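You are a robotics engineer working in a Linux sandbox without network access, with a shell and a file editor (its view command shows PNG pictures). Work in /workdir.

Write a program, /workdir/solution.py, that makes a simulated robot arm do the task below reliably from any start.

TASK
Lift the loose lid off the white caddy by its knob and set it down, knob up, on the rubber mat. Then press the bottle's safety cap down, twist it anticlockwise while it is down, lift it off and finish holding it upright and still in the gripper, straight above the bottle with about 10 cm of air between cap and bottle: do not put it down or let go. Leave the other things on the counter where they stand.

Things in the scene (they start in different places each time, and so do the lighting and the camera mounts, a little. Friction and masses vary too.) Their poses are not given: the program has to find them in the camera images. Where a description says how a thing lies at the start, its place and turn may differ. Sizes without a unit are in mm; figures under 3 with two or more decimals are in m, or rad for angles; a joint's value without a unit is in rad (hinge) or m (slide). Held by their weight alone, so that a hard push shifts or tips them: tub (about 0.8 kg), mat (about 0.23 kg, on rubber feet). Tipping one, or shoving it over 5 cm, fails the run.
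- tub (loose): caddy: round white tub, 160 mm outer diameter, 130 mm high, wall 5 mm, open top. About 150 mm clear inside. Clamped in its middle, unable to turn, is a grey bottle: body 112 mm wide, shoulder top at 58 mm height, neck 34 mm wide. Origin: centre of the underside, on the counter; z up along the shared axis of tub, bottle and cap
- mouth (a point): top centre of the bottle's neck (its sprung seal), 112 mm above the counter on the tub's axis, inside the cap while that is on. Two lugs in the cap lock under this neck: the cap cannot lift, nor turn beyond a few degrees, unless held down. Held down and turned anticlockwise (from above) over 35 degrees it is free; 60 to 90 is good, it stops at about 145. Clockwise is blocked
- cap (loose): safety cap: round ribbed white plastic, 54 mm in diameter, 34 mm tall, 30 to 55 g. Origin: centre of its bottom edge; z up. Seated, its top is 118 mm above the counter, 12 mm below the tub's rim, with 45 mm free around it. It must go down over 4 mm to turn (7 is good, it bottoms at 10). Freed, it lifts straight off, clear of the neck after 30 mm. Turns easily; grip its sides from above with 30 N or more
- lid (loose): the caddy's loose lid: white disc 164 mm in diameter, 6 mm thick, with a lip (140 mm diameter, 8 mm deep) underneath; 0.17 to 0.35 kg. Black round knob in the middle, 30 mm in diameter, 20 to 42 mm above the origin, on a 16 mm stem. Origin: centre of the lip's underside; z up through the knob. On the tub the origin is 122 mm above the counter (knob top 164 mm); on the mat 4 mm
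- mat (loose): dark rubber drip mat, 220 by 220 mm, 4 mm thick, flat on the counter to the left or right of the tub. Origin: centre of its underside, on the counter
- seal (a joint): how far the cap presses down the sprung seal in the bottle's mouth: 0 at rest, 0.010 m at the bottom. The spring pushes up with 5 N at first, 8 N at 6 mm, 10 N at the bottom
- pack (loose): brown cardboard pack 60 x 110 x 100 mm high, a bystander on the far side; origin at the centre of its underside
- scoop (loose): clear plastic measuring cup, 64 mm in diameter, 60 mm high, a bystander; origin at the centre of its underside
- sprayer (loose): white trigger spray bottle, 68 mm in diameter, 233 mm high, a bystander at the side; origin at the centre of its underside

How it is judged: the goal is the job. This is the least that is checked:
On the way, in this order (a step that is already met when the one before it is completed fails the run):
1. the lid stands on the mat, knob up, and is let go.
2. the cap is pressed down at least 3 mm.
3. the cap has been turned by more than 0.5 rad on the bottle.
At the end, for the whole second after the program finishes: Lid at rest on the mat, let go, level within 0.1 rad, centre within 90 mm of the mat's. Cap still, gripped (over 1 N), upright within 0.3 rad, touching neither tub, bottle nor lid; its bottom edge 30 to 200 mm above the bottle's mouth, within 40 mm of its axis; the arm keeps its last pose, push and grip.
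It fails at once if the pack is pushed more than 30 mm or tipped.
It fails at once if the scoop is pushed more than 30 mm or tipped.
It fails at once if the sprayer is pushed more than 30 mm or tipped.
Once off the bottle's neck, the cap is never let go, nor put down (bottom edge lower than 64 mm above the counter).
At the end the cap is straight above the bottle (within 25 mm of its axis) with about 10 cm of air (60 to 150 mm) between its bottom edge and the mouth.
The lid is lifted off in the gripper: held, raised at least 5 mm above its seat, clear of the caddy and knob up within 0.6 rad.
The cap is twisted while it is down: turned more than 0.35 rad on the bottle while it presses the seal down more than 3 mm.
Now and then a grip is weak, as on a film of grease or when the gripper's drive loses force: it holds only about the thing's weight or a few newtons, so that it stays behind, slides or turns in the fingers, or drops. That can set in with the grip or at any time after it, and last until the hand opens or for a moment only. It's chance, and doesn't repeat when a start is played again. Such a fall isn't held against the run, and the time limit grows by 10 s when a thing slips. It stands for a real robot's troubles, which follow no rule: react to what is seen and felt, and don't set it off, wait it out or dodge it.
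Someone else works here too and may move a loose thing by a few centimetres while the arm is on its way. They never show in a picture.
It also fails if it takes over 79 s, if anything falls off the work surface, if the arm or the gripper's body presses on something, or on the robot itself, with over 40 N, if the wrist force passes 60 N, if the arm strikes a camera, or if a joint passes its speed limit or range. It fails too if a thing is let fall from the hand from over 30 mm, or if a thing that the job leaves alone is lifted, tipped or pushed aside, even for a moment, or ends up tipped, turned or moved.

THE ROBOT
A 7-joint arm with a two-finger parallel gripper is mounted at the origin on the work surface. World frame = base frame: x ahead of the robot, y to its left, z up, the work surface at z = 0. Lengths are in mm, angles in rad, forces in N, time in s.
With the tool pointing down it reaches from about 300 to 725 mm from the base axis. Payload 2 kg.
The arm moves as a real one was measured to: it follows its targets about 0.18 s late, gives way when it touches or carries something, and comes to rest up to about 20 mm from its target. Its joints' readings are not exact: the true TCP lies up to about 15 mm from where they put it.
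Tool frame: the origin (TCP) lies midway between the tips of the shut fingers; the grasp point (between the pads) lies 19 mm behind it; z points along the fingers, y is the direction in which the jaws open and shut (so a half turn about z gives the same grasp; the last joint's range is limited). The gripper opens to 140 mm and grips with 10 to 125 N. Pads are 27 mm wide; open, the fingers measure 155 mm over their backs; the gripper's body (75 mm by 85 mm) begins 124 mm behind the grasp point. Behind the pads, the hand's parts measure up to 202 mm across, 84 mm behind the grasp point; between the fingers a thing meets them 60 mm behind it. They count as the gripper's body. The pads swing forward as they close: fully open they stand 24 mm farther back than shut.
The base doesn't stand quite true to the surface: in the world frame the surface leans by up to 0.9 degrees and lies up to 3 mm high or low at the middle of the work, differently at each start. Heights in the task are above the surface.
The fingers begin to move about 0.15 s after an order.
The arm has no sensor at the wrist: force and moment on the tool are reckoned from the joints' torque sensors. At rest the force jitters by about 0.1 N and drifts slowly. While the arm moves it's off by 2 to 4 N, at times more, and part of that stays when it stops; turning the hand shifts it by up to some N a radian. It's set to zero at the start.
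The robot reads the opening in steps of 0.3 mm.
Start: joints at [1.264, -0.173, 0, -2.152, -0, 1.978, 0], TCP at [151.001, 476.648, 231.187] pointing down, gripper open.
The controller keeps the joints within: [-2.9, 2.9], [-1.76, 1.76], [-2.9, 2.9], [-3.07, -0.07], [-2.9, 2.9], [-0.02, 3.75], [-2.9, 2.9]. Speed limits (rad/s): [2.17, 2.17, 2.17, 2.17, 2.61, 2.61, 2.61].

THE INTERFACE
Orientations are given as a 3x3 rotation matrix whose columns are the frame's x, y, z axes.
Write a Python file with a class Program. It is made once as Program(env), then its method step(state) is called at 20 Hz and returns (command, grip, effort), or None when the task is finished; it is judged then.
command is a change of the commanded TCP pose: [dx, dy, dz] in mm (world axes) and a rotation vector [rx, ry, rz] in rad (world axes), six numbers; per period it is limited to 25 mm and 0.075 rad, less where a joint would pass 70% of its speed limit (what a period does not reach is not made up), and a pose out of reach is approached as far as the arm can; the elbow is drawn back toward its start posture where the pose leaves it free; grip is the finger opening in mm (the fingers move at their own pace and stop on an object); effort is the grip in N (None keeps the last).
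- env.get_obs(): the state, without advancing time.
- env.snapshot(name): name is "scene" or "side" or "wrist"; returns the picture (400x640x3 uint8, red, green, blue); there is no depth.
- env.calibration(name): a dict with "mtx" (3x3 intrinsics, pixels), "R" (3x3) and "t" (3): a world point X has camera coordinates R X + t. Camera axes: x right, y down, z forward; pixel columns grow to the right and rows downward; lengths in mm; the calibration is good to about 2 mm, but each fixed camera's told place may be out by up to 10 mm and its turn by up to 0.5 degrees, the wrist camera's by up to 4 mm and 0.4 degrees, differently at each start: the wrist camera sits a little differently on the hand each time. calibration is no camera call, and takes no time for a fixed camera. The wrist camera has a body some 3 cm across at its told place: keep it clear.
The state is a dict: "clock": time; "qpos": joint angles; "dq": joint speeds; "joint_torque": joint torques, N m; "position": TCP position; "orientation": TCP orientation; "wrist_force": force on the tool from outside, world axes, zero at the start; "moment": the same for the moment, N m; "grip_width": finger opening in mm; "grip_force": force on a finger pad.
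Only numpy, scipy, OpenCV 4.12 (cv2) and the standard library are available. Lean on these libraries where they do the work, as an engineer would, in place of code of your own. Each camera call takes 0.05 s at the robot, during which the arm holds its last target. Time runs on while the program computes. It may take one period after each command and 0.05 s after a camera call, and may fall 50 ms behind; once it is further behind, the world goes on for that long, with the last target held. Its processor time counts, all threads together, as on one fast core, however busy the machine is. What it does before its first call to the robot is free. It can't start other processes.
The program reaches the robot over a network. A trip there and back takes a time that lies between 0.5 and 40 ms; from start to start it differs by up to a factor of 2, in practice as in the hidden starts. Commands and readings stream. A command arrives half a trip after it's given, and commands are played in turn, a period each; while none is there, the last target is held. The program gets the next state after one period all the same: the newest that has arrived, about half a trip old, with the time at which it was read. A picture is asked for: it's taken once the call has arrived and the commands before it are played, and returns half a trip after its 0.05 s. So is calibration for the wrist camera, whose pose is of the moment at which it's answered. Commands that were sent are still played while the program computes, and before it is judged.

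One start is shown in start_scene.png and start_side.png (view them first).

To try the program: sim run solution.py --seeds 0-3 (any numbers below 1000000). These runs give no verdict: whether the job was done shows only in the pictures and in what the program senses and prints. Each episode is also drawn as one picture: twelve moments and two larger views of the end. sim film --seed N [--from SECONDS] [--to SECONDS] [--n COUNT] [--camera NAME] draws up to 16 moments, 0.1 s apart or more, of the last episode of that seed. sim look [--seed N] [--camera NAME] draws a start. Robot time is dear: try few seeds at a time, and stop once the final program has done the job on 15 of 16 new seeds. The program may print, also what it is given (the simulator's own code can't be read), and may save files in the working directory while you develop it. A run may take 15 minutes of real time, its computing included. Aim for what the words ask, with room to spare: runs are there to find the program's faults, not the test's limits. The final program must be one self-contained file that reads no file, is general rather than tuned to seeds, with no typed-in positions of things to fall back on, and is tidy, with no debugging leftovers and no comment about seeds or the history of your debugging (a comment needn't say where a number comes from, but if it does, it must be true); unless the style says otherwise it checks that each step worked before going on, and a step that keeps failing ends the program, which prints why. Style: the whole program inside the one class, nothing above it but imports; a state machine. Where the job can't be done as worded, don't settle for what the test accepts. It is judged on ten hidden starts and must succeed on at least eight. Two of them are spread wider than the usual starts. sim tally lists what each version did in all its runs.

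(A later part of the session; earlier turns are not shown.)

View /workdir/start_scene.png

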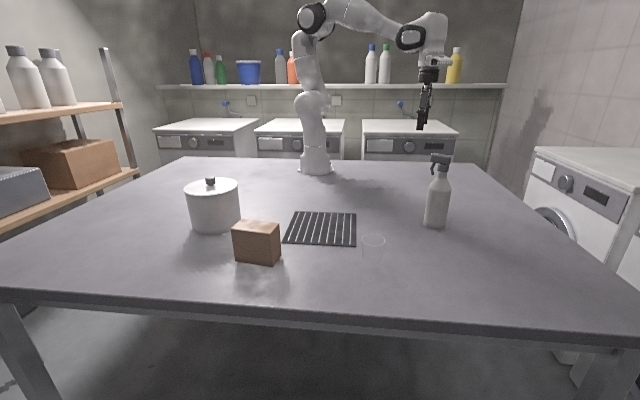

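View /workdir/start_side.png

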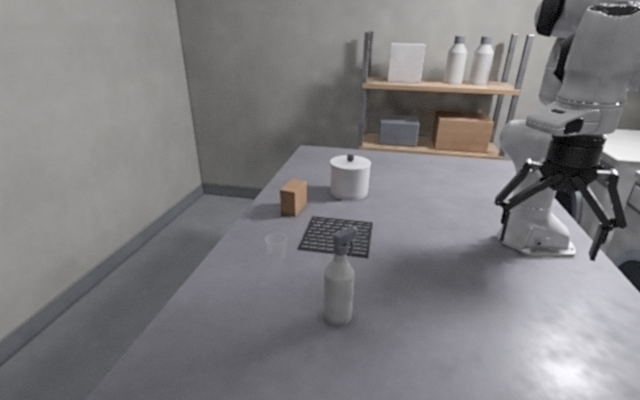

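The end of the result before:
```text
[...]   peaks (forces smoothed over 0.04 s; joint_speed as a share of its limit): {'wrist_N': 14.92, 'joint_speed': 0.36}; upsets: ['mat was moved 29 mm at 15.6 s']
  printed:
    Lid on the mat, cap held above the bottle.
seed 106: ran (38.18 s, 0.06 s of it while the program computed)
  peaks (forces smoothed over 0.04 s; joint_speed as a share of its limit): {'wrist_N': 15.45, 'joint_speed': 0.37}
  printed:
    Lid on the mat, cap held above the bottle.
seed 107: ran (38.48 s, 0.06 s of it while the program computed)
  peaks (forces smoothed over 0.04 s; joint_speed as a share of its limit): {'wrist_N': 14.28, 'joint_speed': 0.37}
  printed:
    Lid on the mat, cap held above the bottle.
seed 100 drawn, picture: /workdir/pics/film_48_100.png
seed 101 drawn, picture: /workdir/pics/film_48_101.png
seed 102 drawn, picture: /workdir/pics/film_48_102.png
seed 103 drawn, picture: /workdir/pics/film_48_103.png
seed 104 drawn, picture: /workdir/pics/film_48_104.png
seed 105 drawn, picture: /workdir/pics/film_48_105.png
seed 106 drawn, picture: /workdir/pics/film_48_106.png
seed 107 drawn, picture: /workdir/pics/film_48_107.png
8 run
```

```bash
cd /workdir; cat > ends.py <<'E'
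import cv2,numpy as np,sys,glob
ims=[]
for f in sys.argv[1:]:
    i=cv2.imread(f); r=lambda a:cv2.resize(a,(450,338))
    ims.append(np.hstack([r(i[:225,:300]),r(i[450:675,900:]),r(i[675:,:600]),r(i[675:,600:])]))
for k in range(0,len(ims),4): cv2.imwrite('e%d.png'%(k//4),np.vstack(ims[k:k+4]))
E
python3 ends.py pics/film_48_10?.png
```

View /workdir/e0.png

View /workdir/e1.png

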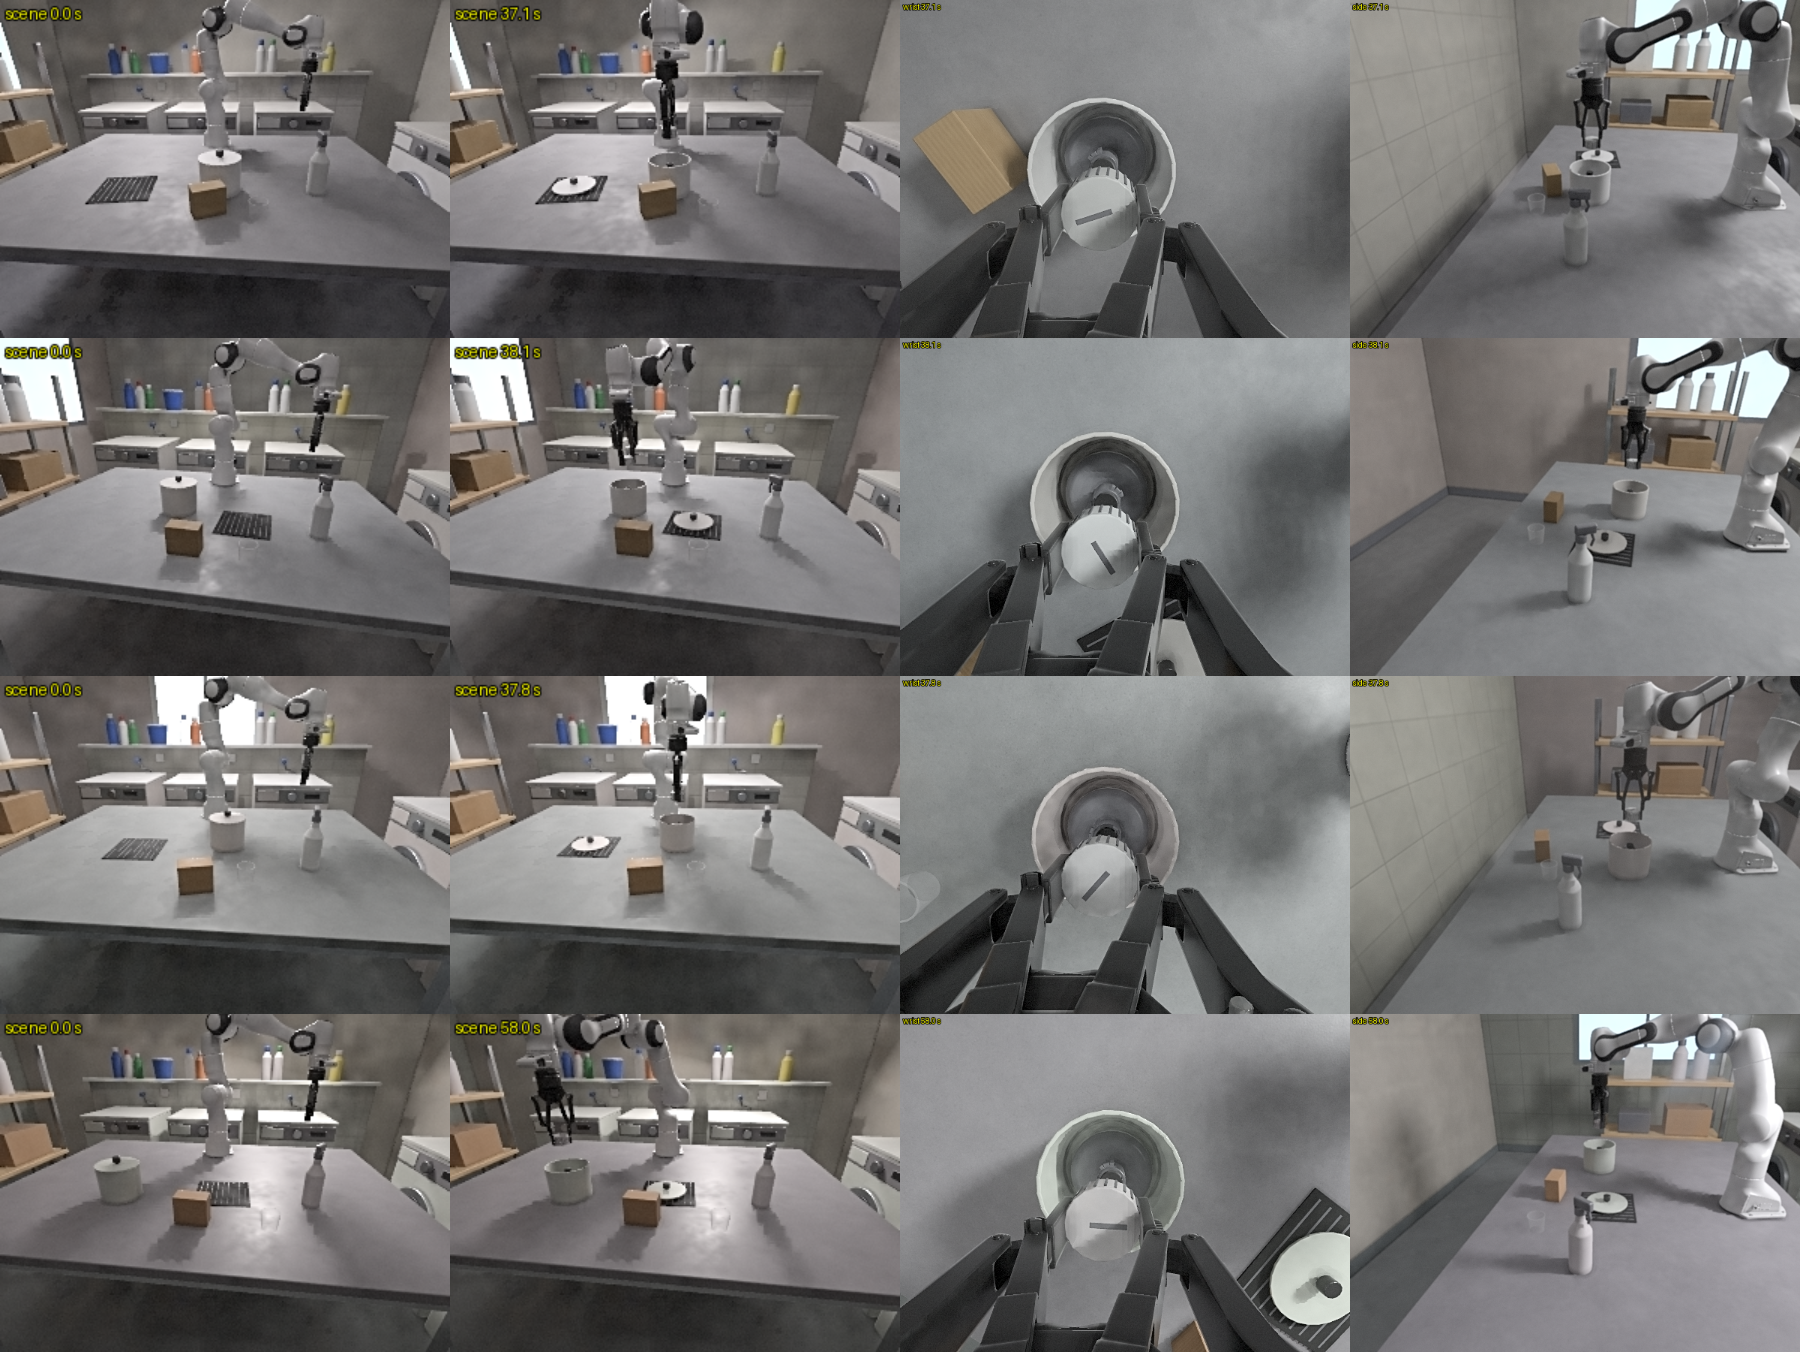

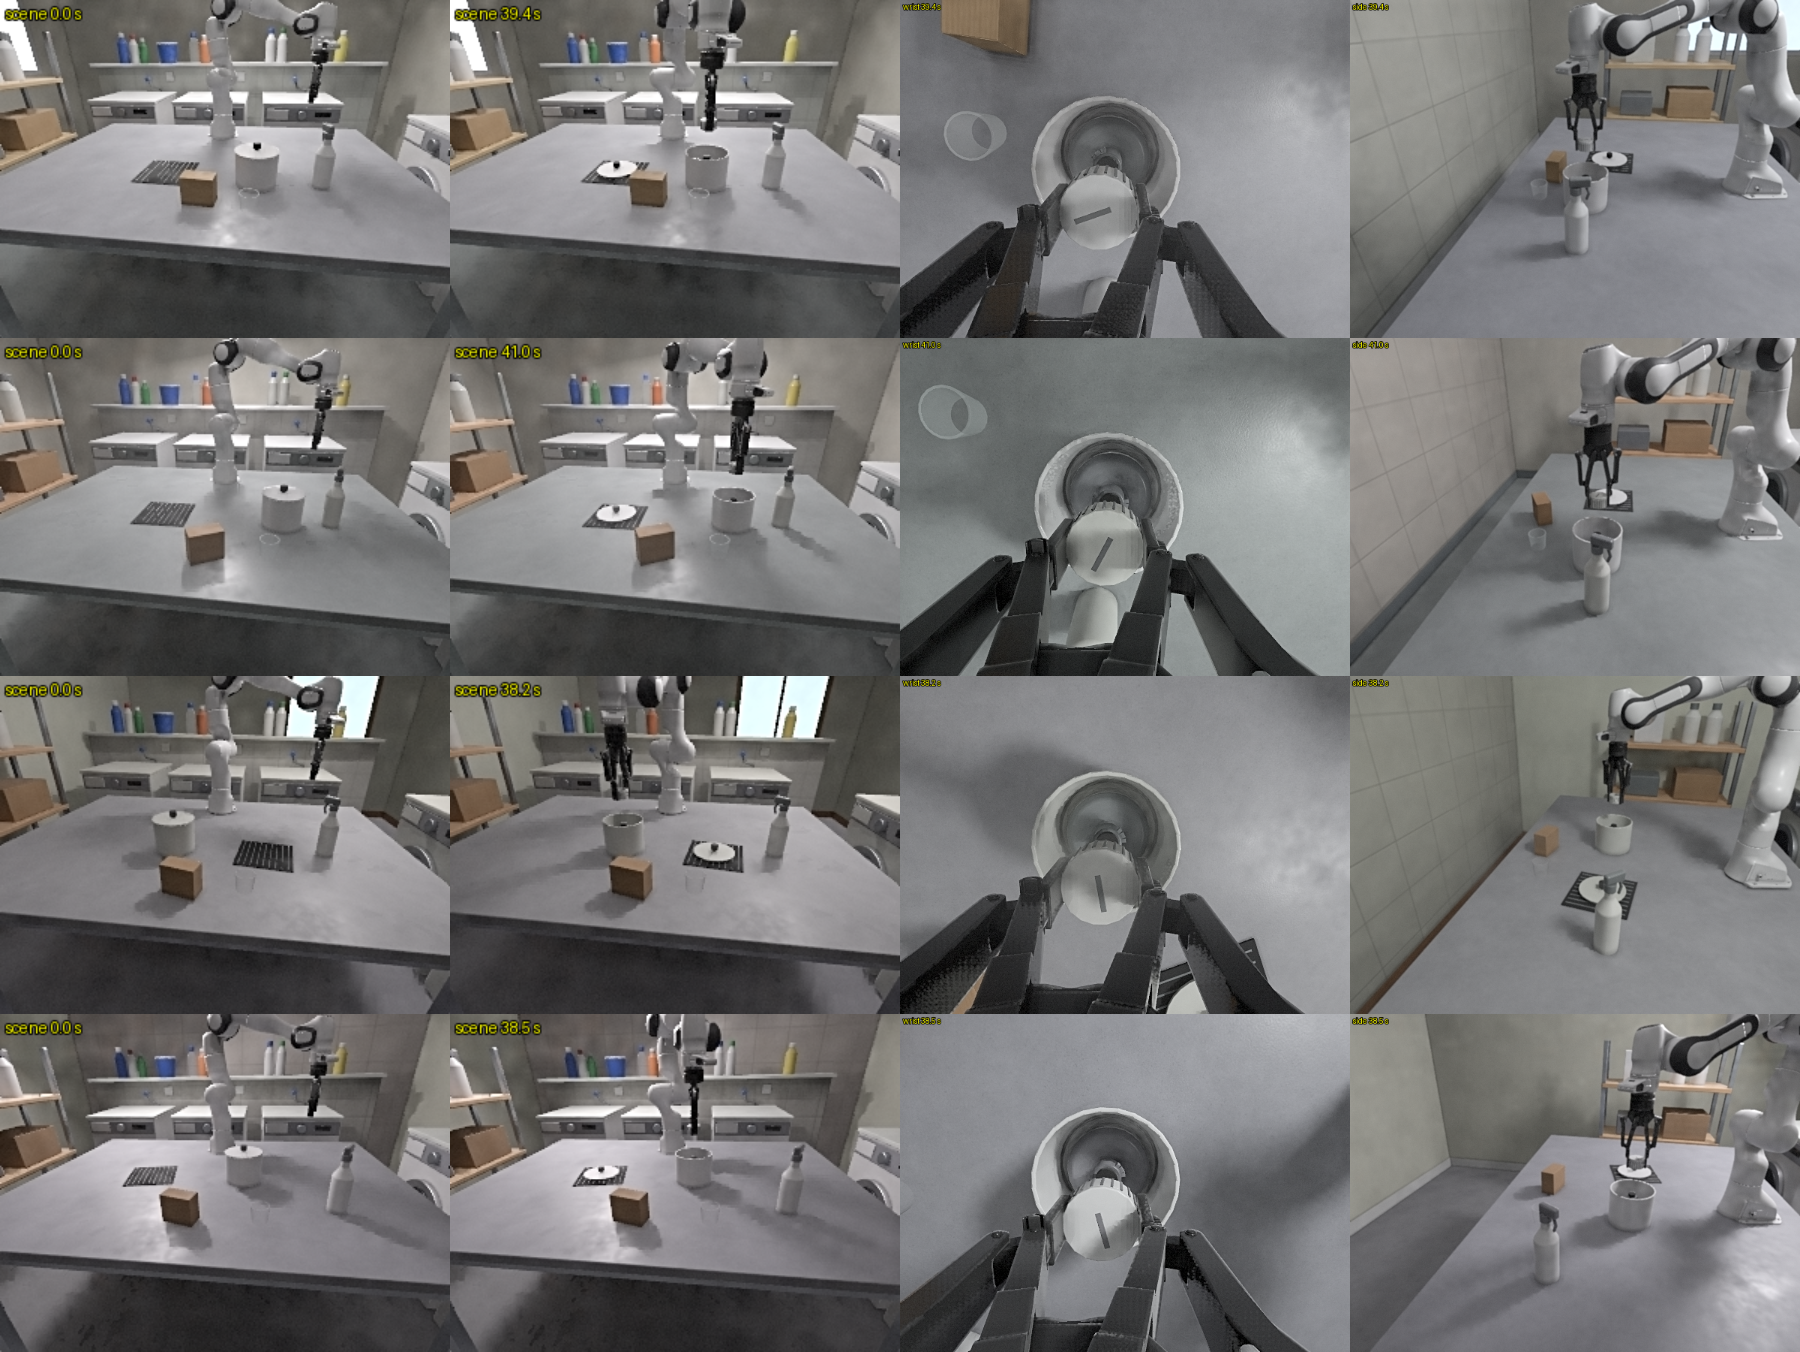

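```bash
cd /workdir; sim run solution.py --seeds 108-115 | grep -v "drawn\|printed"; python3 ends.py pics/film_*_10[89].png pics/film_*_11[0-5].png
```

View /workdir/e0.png

View /workdir/e1.png

```text
seed 108: ran (39.23 s, 0.07 s of it while the program computed)
  peaks (forces smoothed over 0.04 s; joint_speed as a share of its limit): {'wrist_N': 17.9, 'joint_speed': 0.37}; upsets: ['mat was moved 27 mm at 13.6 s']
    Lid on the mat, cap held above the bottle.
seed 109: ran (41.91 s, 0.06 s of it while the program computed)
  peaks (forces smoothed over 0.04 s; joint_speed as a share of its limit): {'wrist_N': 16.31, 'joint_speed': 0.36}
    Lid on the mat, cap held above the bottle.
seed 110: ran (37.42 s, 0.07 s of it while the program computed)
  peaks (forces smoothed over 0.04 s; joint_speed as a share of its limit): {'wrist_N': 13.52, 'joint_speed': 0.36}
    Lid on the mat, cap held above the bottle.
seed 111: ran (35.89 s, 0.07 s of it while the program computed)
  peaks (forces smoothed over 0.04 s; joint_speed as a share of its limit): {'wrist_N': 14.03, 'joint_speed': 0.45}
    Lid on the mat, cap held above the bottle.
seed 112: ran (47.32 s, 0.05 s of it while the program computed)
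  peaks (forces smoothed over 0.04 s; joint_speed as a share of its limit): {'wrist_N': 18.35, 'joint_speed': 0.37}
    10.8 s: the lid is slipping in the fingers
    Lid on the mat, cap held above the bottle.
seed 113: ran (35.11 s, 0.05 s of it while the program computed)
  peaks (forces smoothed over 0.04 s; joint_speed as a share of its limit): {'wrist_N': 15.24, 'joint_speed': 0.37}
    Lid on the mat, cap held above the bottle.
seed 114: ran (52.01 s, 0.06 s of it while the program computed)
  peaks (forces smoothed over 0.04 s; joint_speed as a share of its limit): {'wrist_N': 14.79, 'joint_speed': 0.36}
    30.3 s: the fingers slip on the cap
    36.3 s: no firm grip on the cap
    Lid on the mat, cap held above the bottle.
seed 115: ran (43.92 s)
  peaks (forces smoothed over 0.04 s; joint_speed as a share of its limit): {'wrist_N': 18.39, 'joint_speed': 0.37}
    Lid on the mat, cap held above the bottle.
8 run
```

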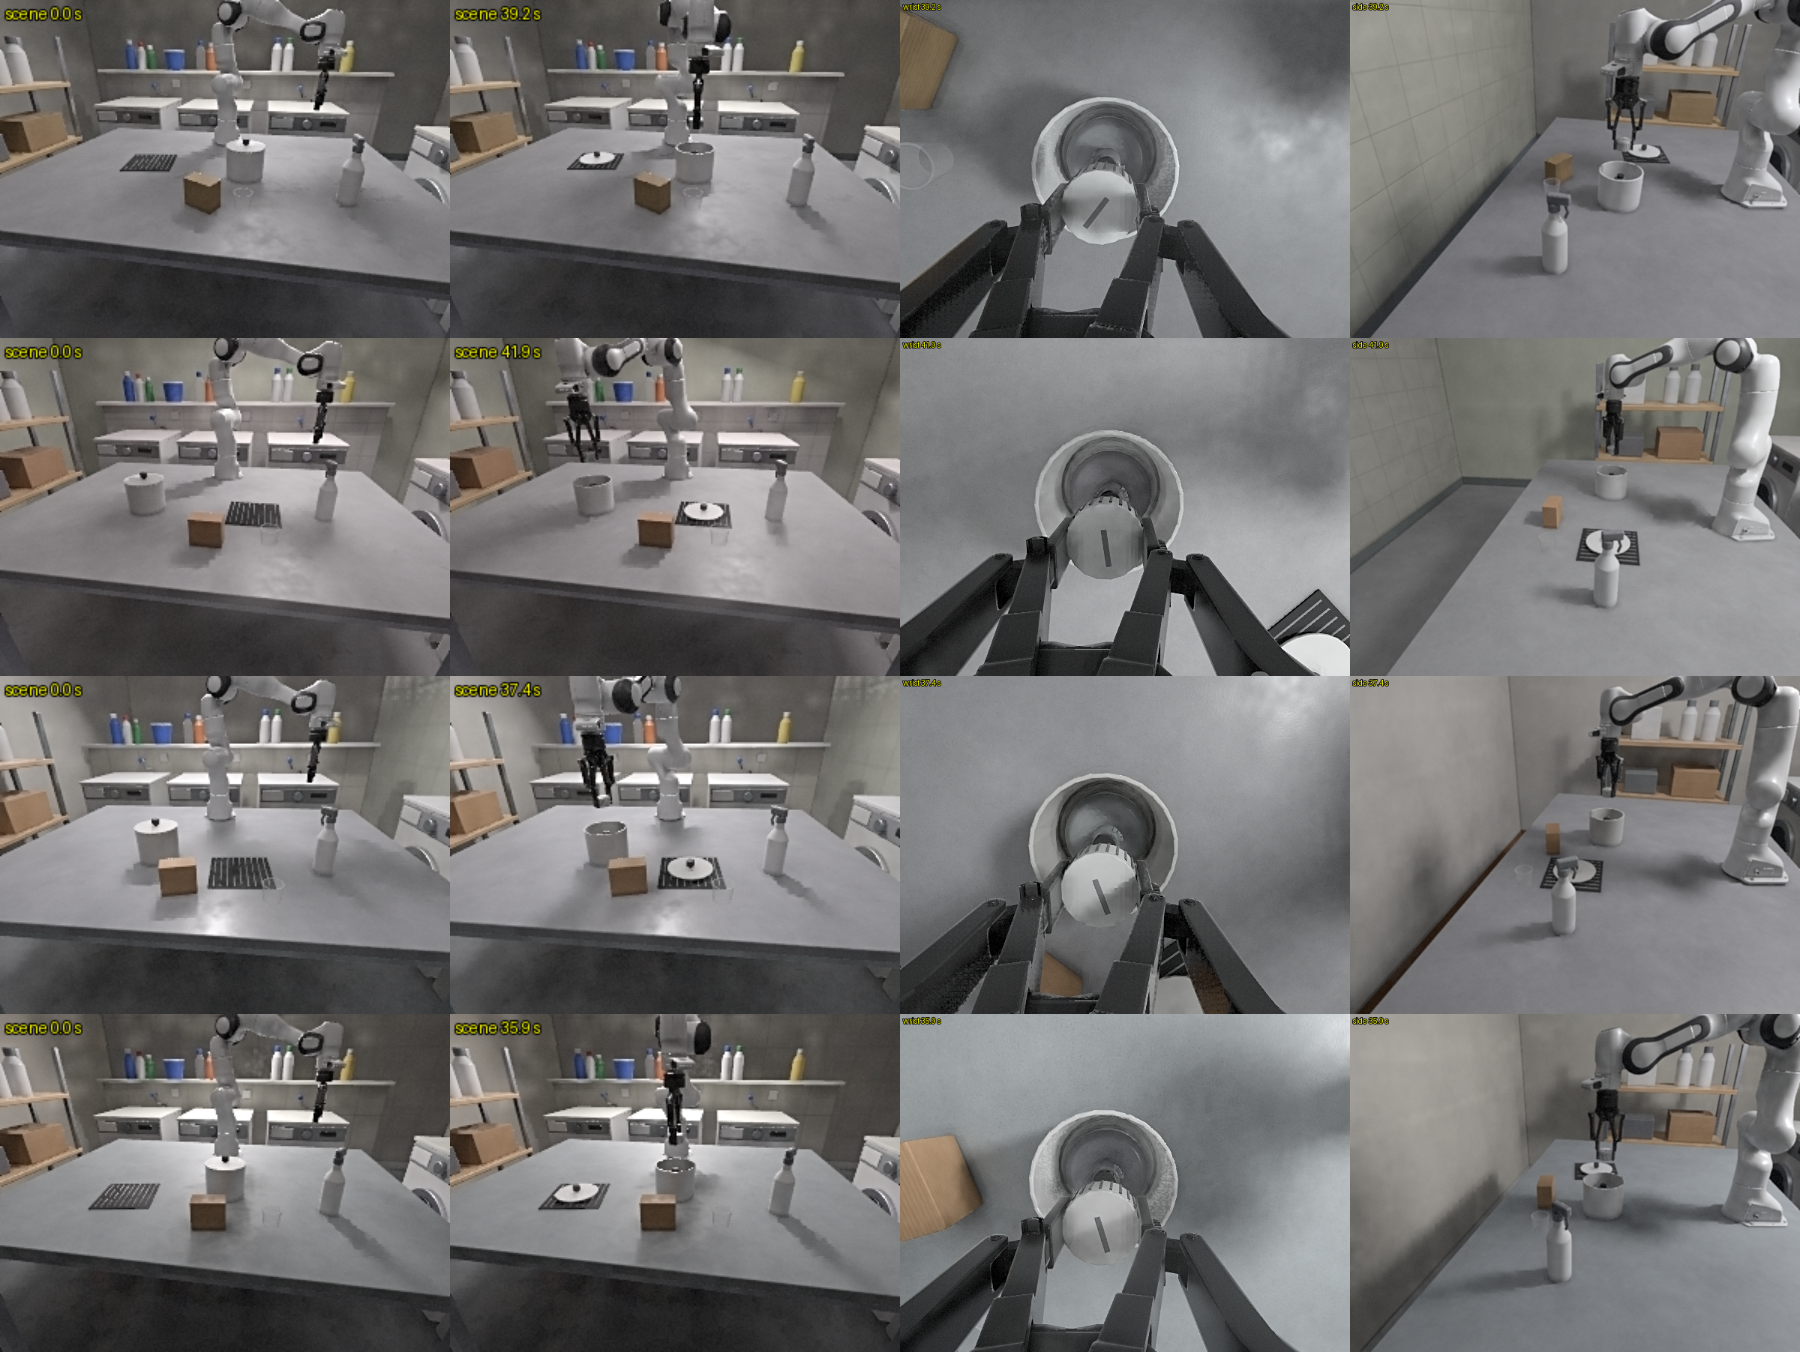

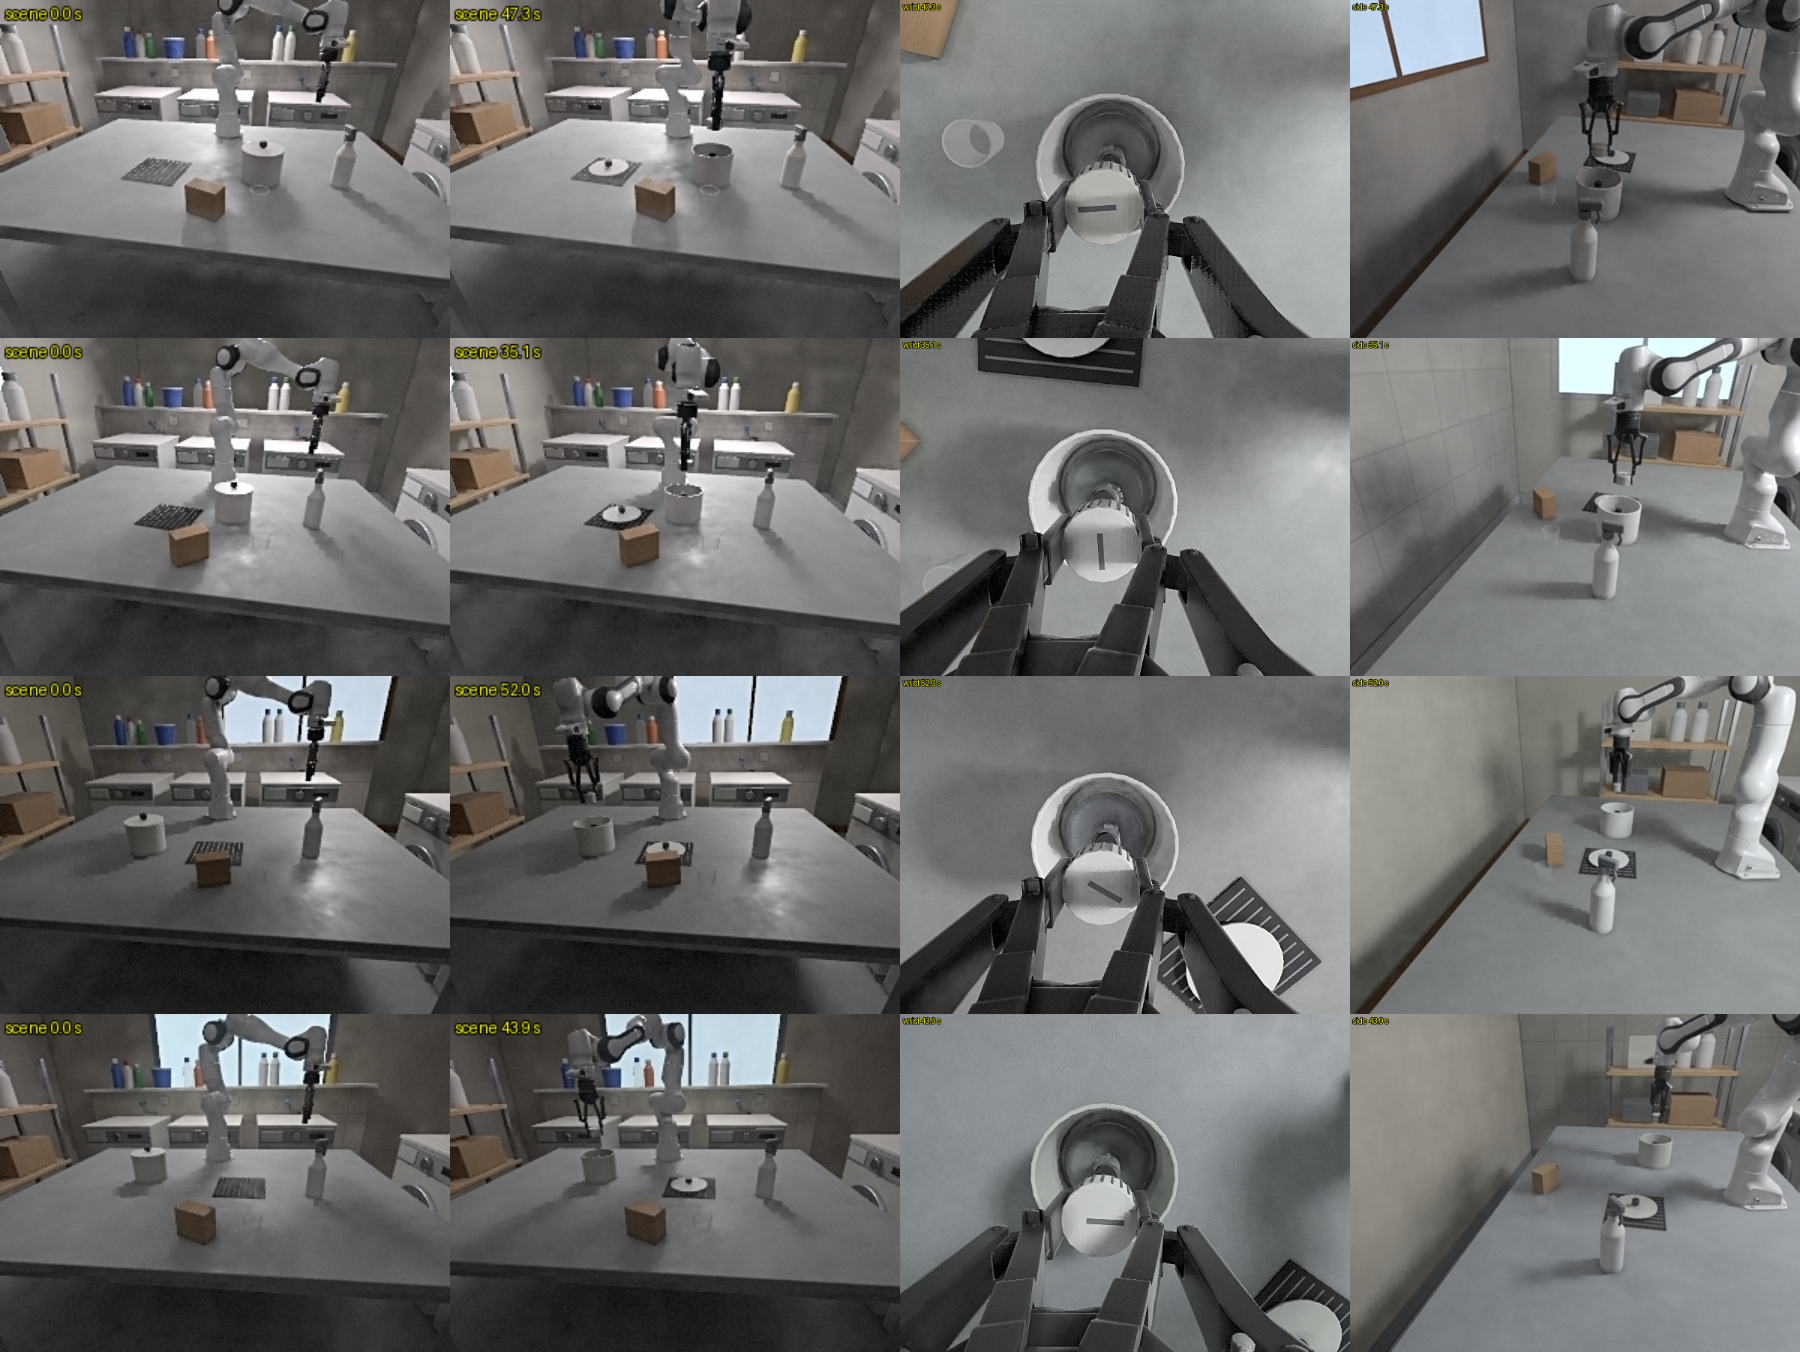

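```bash
cd /workdir; sim tally; sim film --seed 103 --from 31.5 --to 44 --n 16 --camera wrist; rm -f dev*.py o[1-4]; grep -n "DBG\|seed\|open(" solution.py; wc -l solution.py; cp $(ls -t pics/part_*103.png | head -1) a.png
```

View /workdir/a.png

```text
versions 1-7: 29 runs
version 8, dev_5.py: 1 runs, on seeds 5; peak wrist force 5 N, highest fall 27 mm, largest shift of a thing to be left alone 0 mm
version 9, dev_7.py: 1 runs, on seeds 7; peak wrist force 14 N, highest fall 24 mm, largest shift of a thing to be left alone 0 mm
version 10, dev_8.py: 1 runs, on seeds 8; peak wrist force 20 N, highest fall 0 mm, largest shift of a thing to be left alone 0 mm
version 11, dev_10.py: 1 runs, on seeds 10; peak wrist force 13 N, highest fall 75 mm, largest shift of a thing to be left alone 0 mm
version 12, dev_9.py: 1 runs, on seeds 9; peak wrist force 13 N, highest fall 42 mm, largest shift of a thing to be left alone 0 mm
version 13, dev_10.py: 1 runs, on seeds 10; peak wrist force 13 N, highest fall 86 mm, largest shift of a thing to be left alone 0 mm
version 14, dev_3.py: 1 runs, on seeds 3; peak wrist force 13 N, highest fall 96 mm, largest shift of a thing to be left alone 0 mm
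version 15, dev_11.py: 1 runs, on seeds 11; peak wrist force 17 N, highest fall 71 mm, largest shift of a thing to be left alone 0 mm
version 16, dev_10.py: 1 runs, on seeds 10; peak wrist force 13 N, highest fall 82 mm, largest shift of a thing to be left alone 0 mm
version 17, dev_11.py: 1 runs, on seeds 11; peak wrist force 16 N, highest fall 80 mm, largest shift of a thing to be left alone 0 mm
version 18, dev_4.py: 1 runs, on seeds 4; peak wrist force 16 N, highest fall 62 mm, largest shift of a thing to be left alone 0 mm
version 19, solution.py as it stands: 16 runs, on seeds 100-115; peak wrist force 18 N, highest fall 0 mm, largest shift of a thing to be left alone 0 mm
picture: /workdir/pics/part_3_103.png
748 solution.py
```

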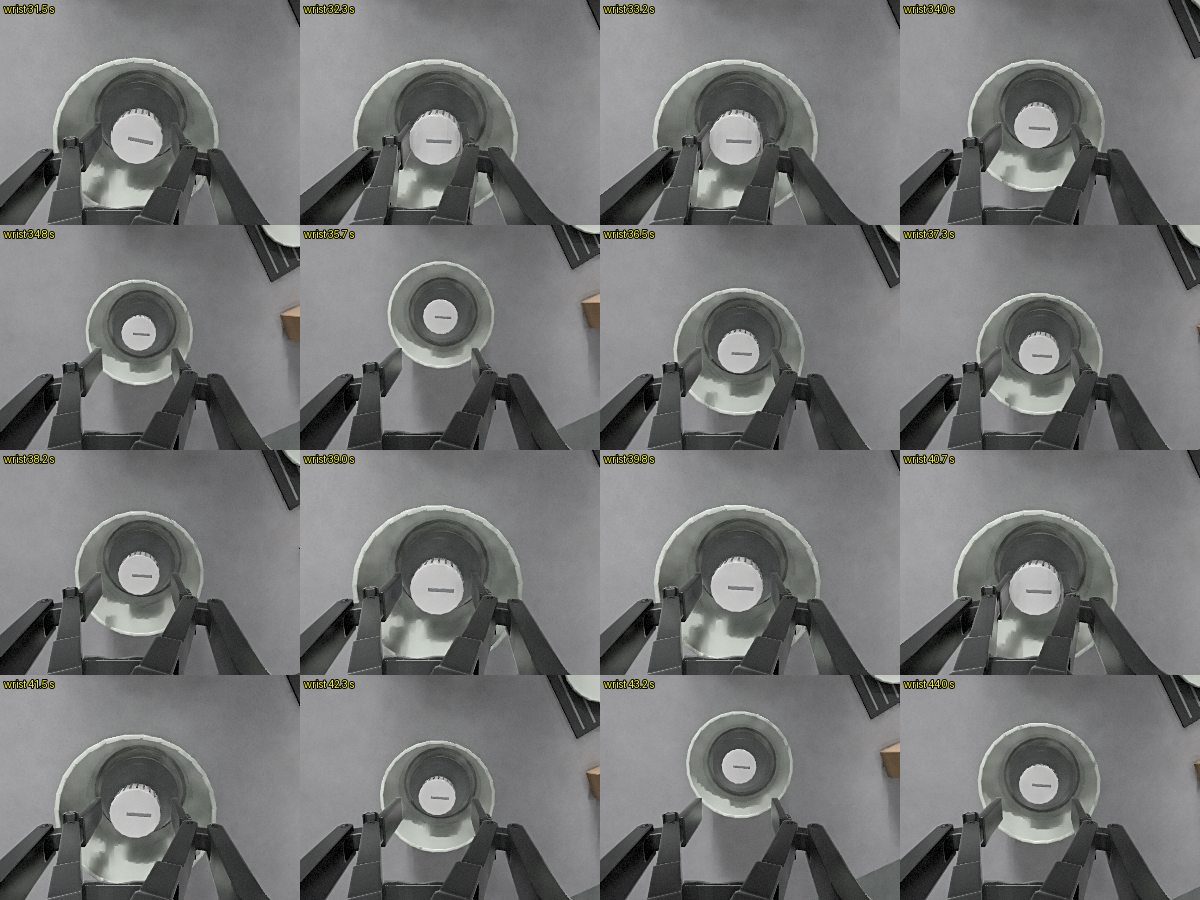

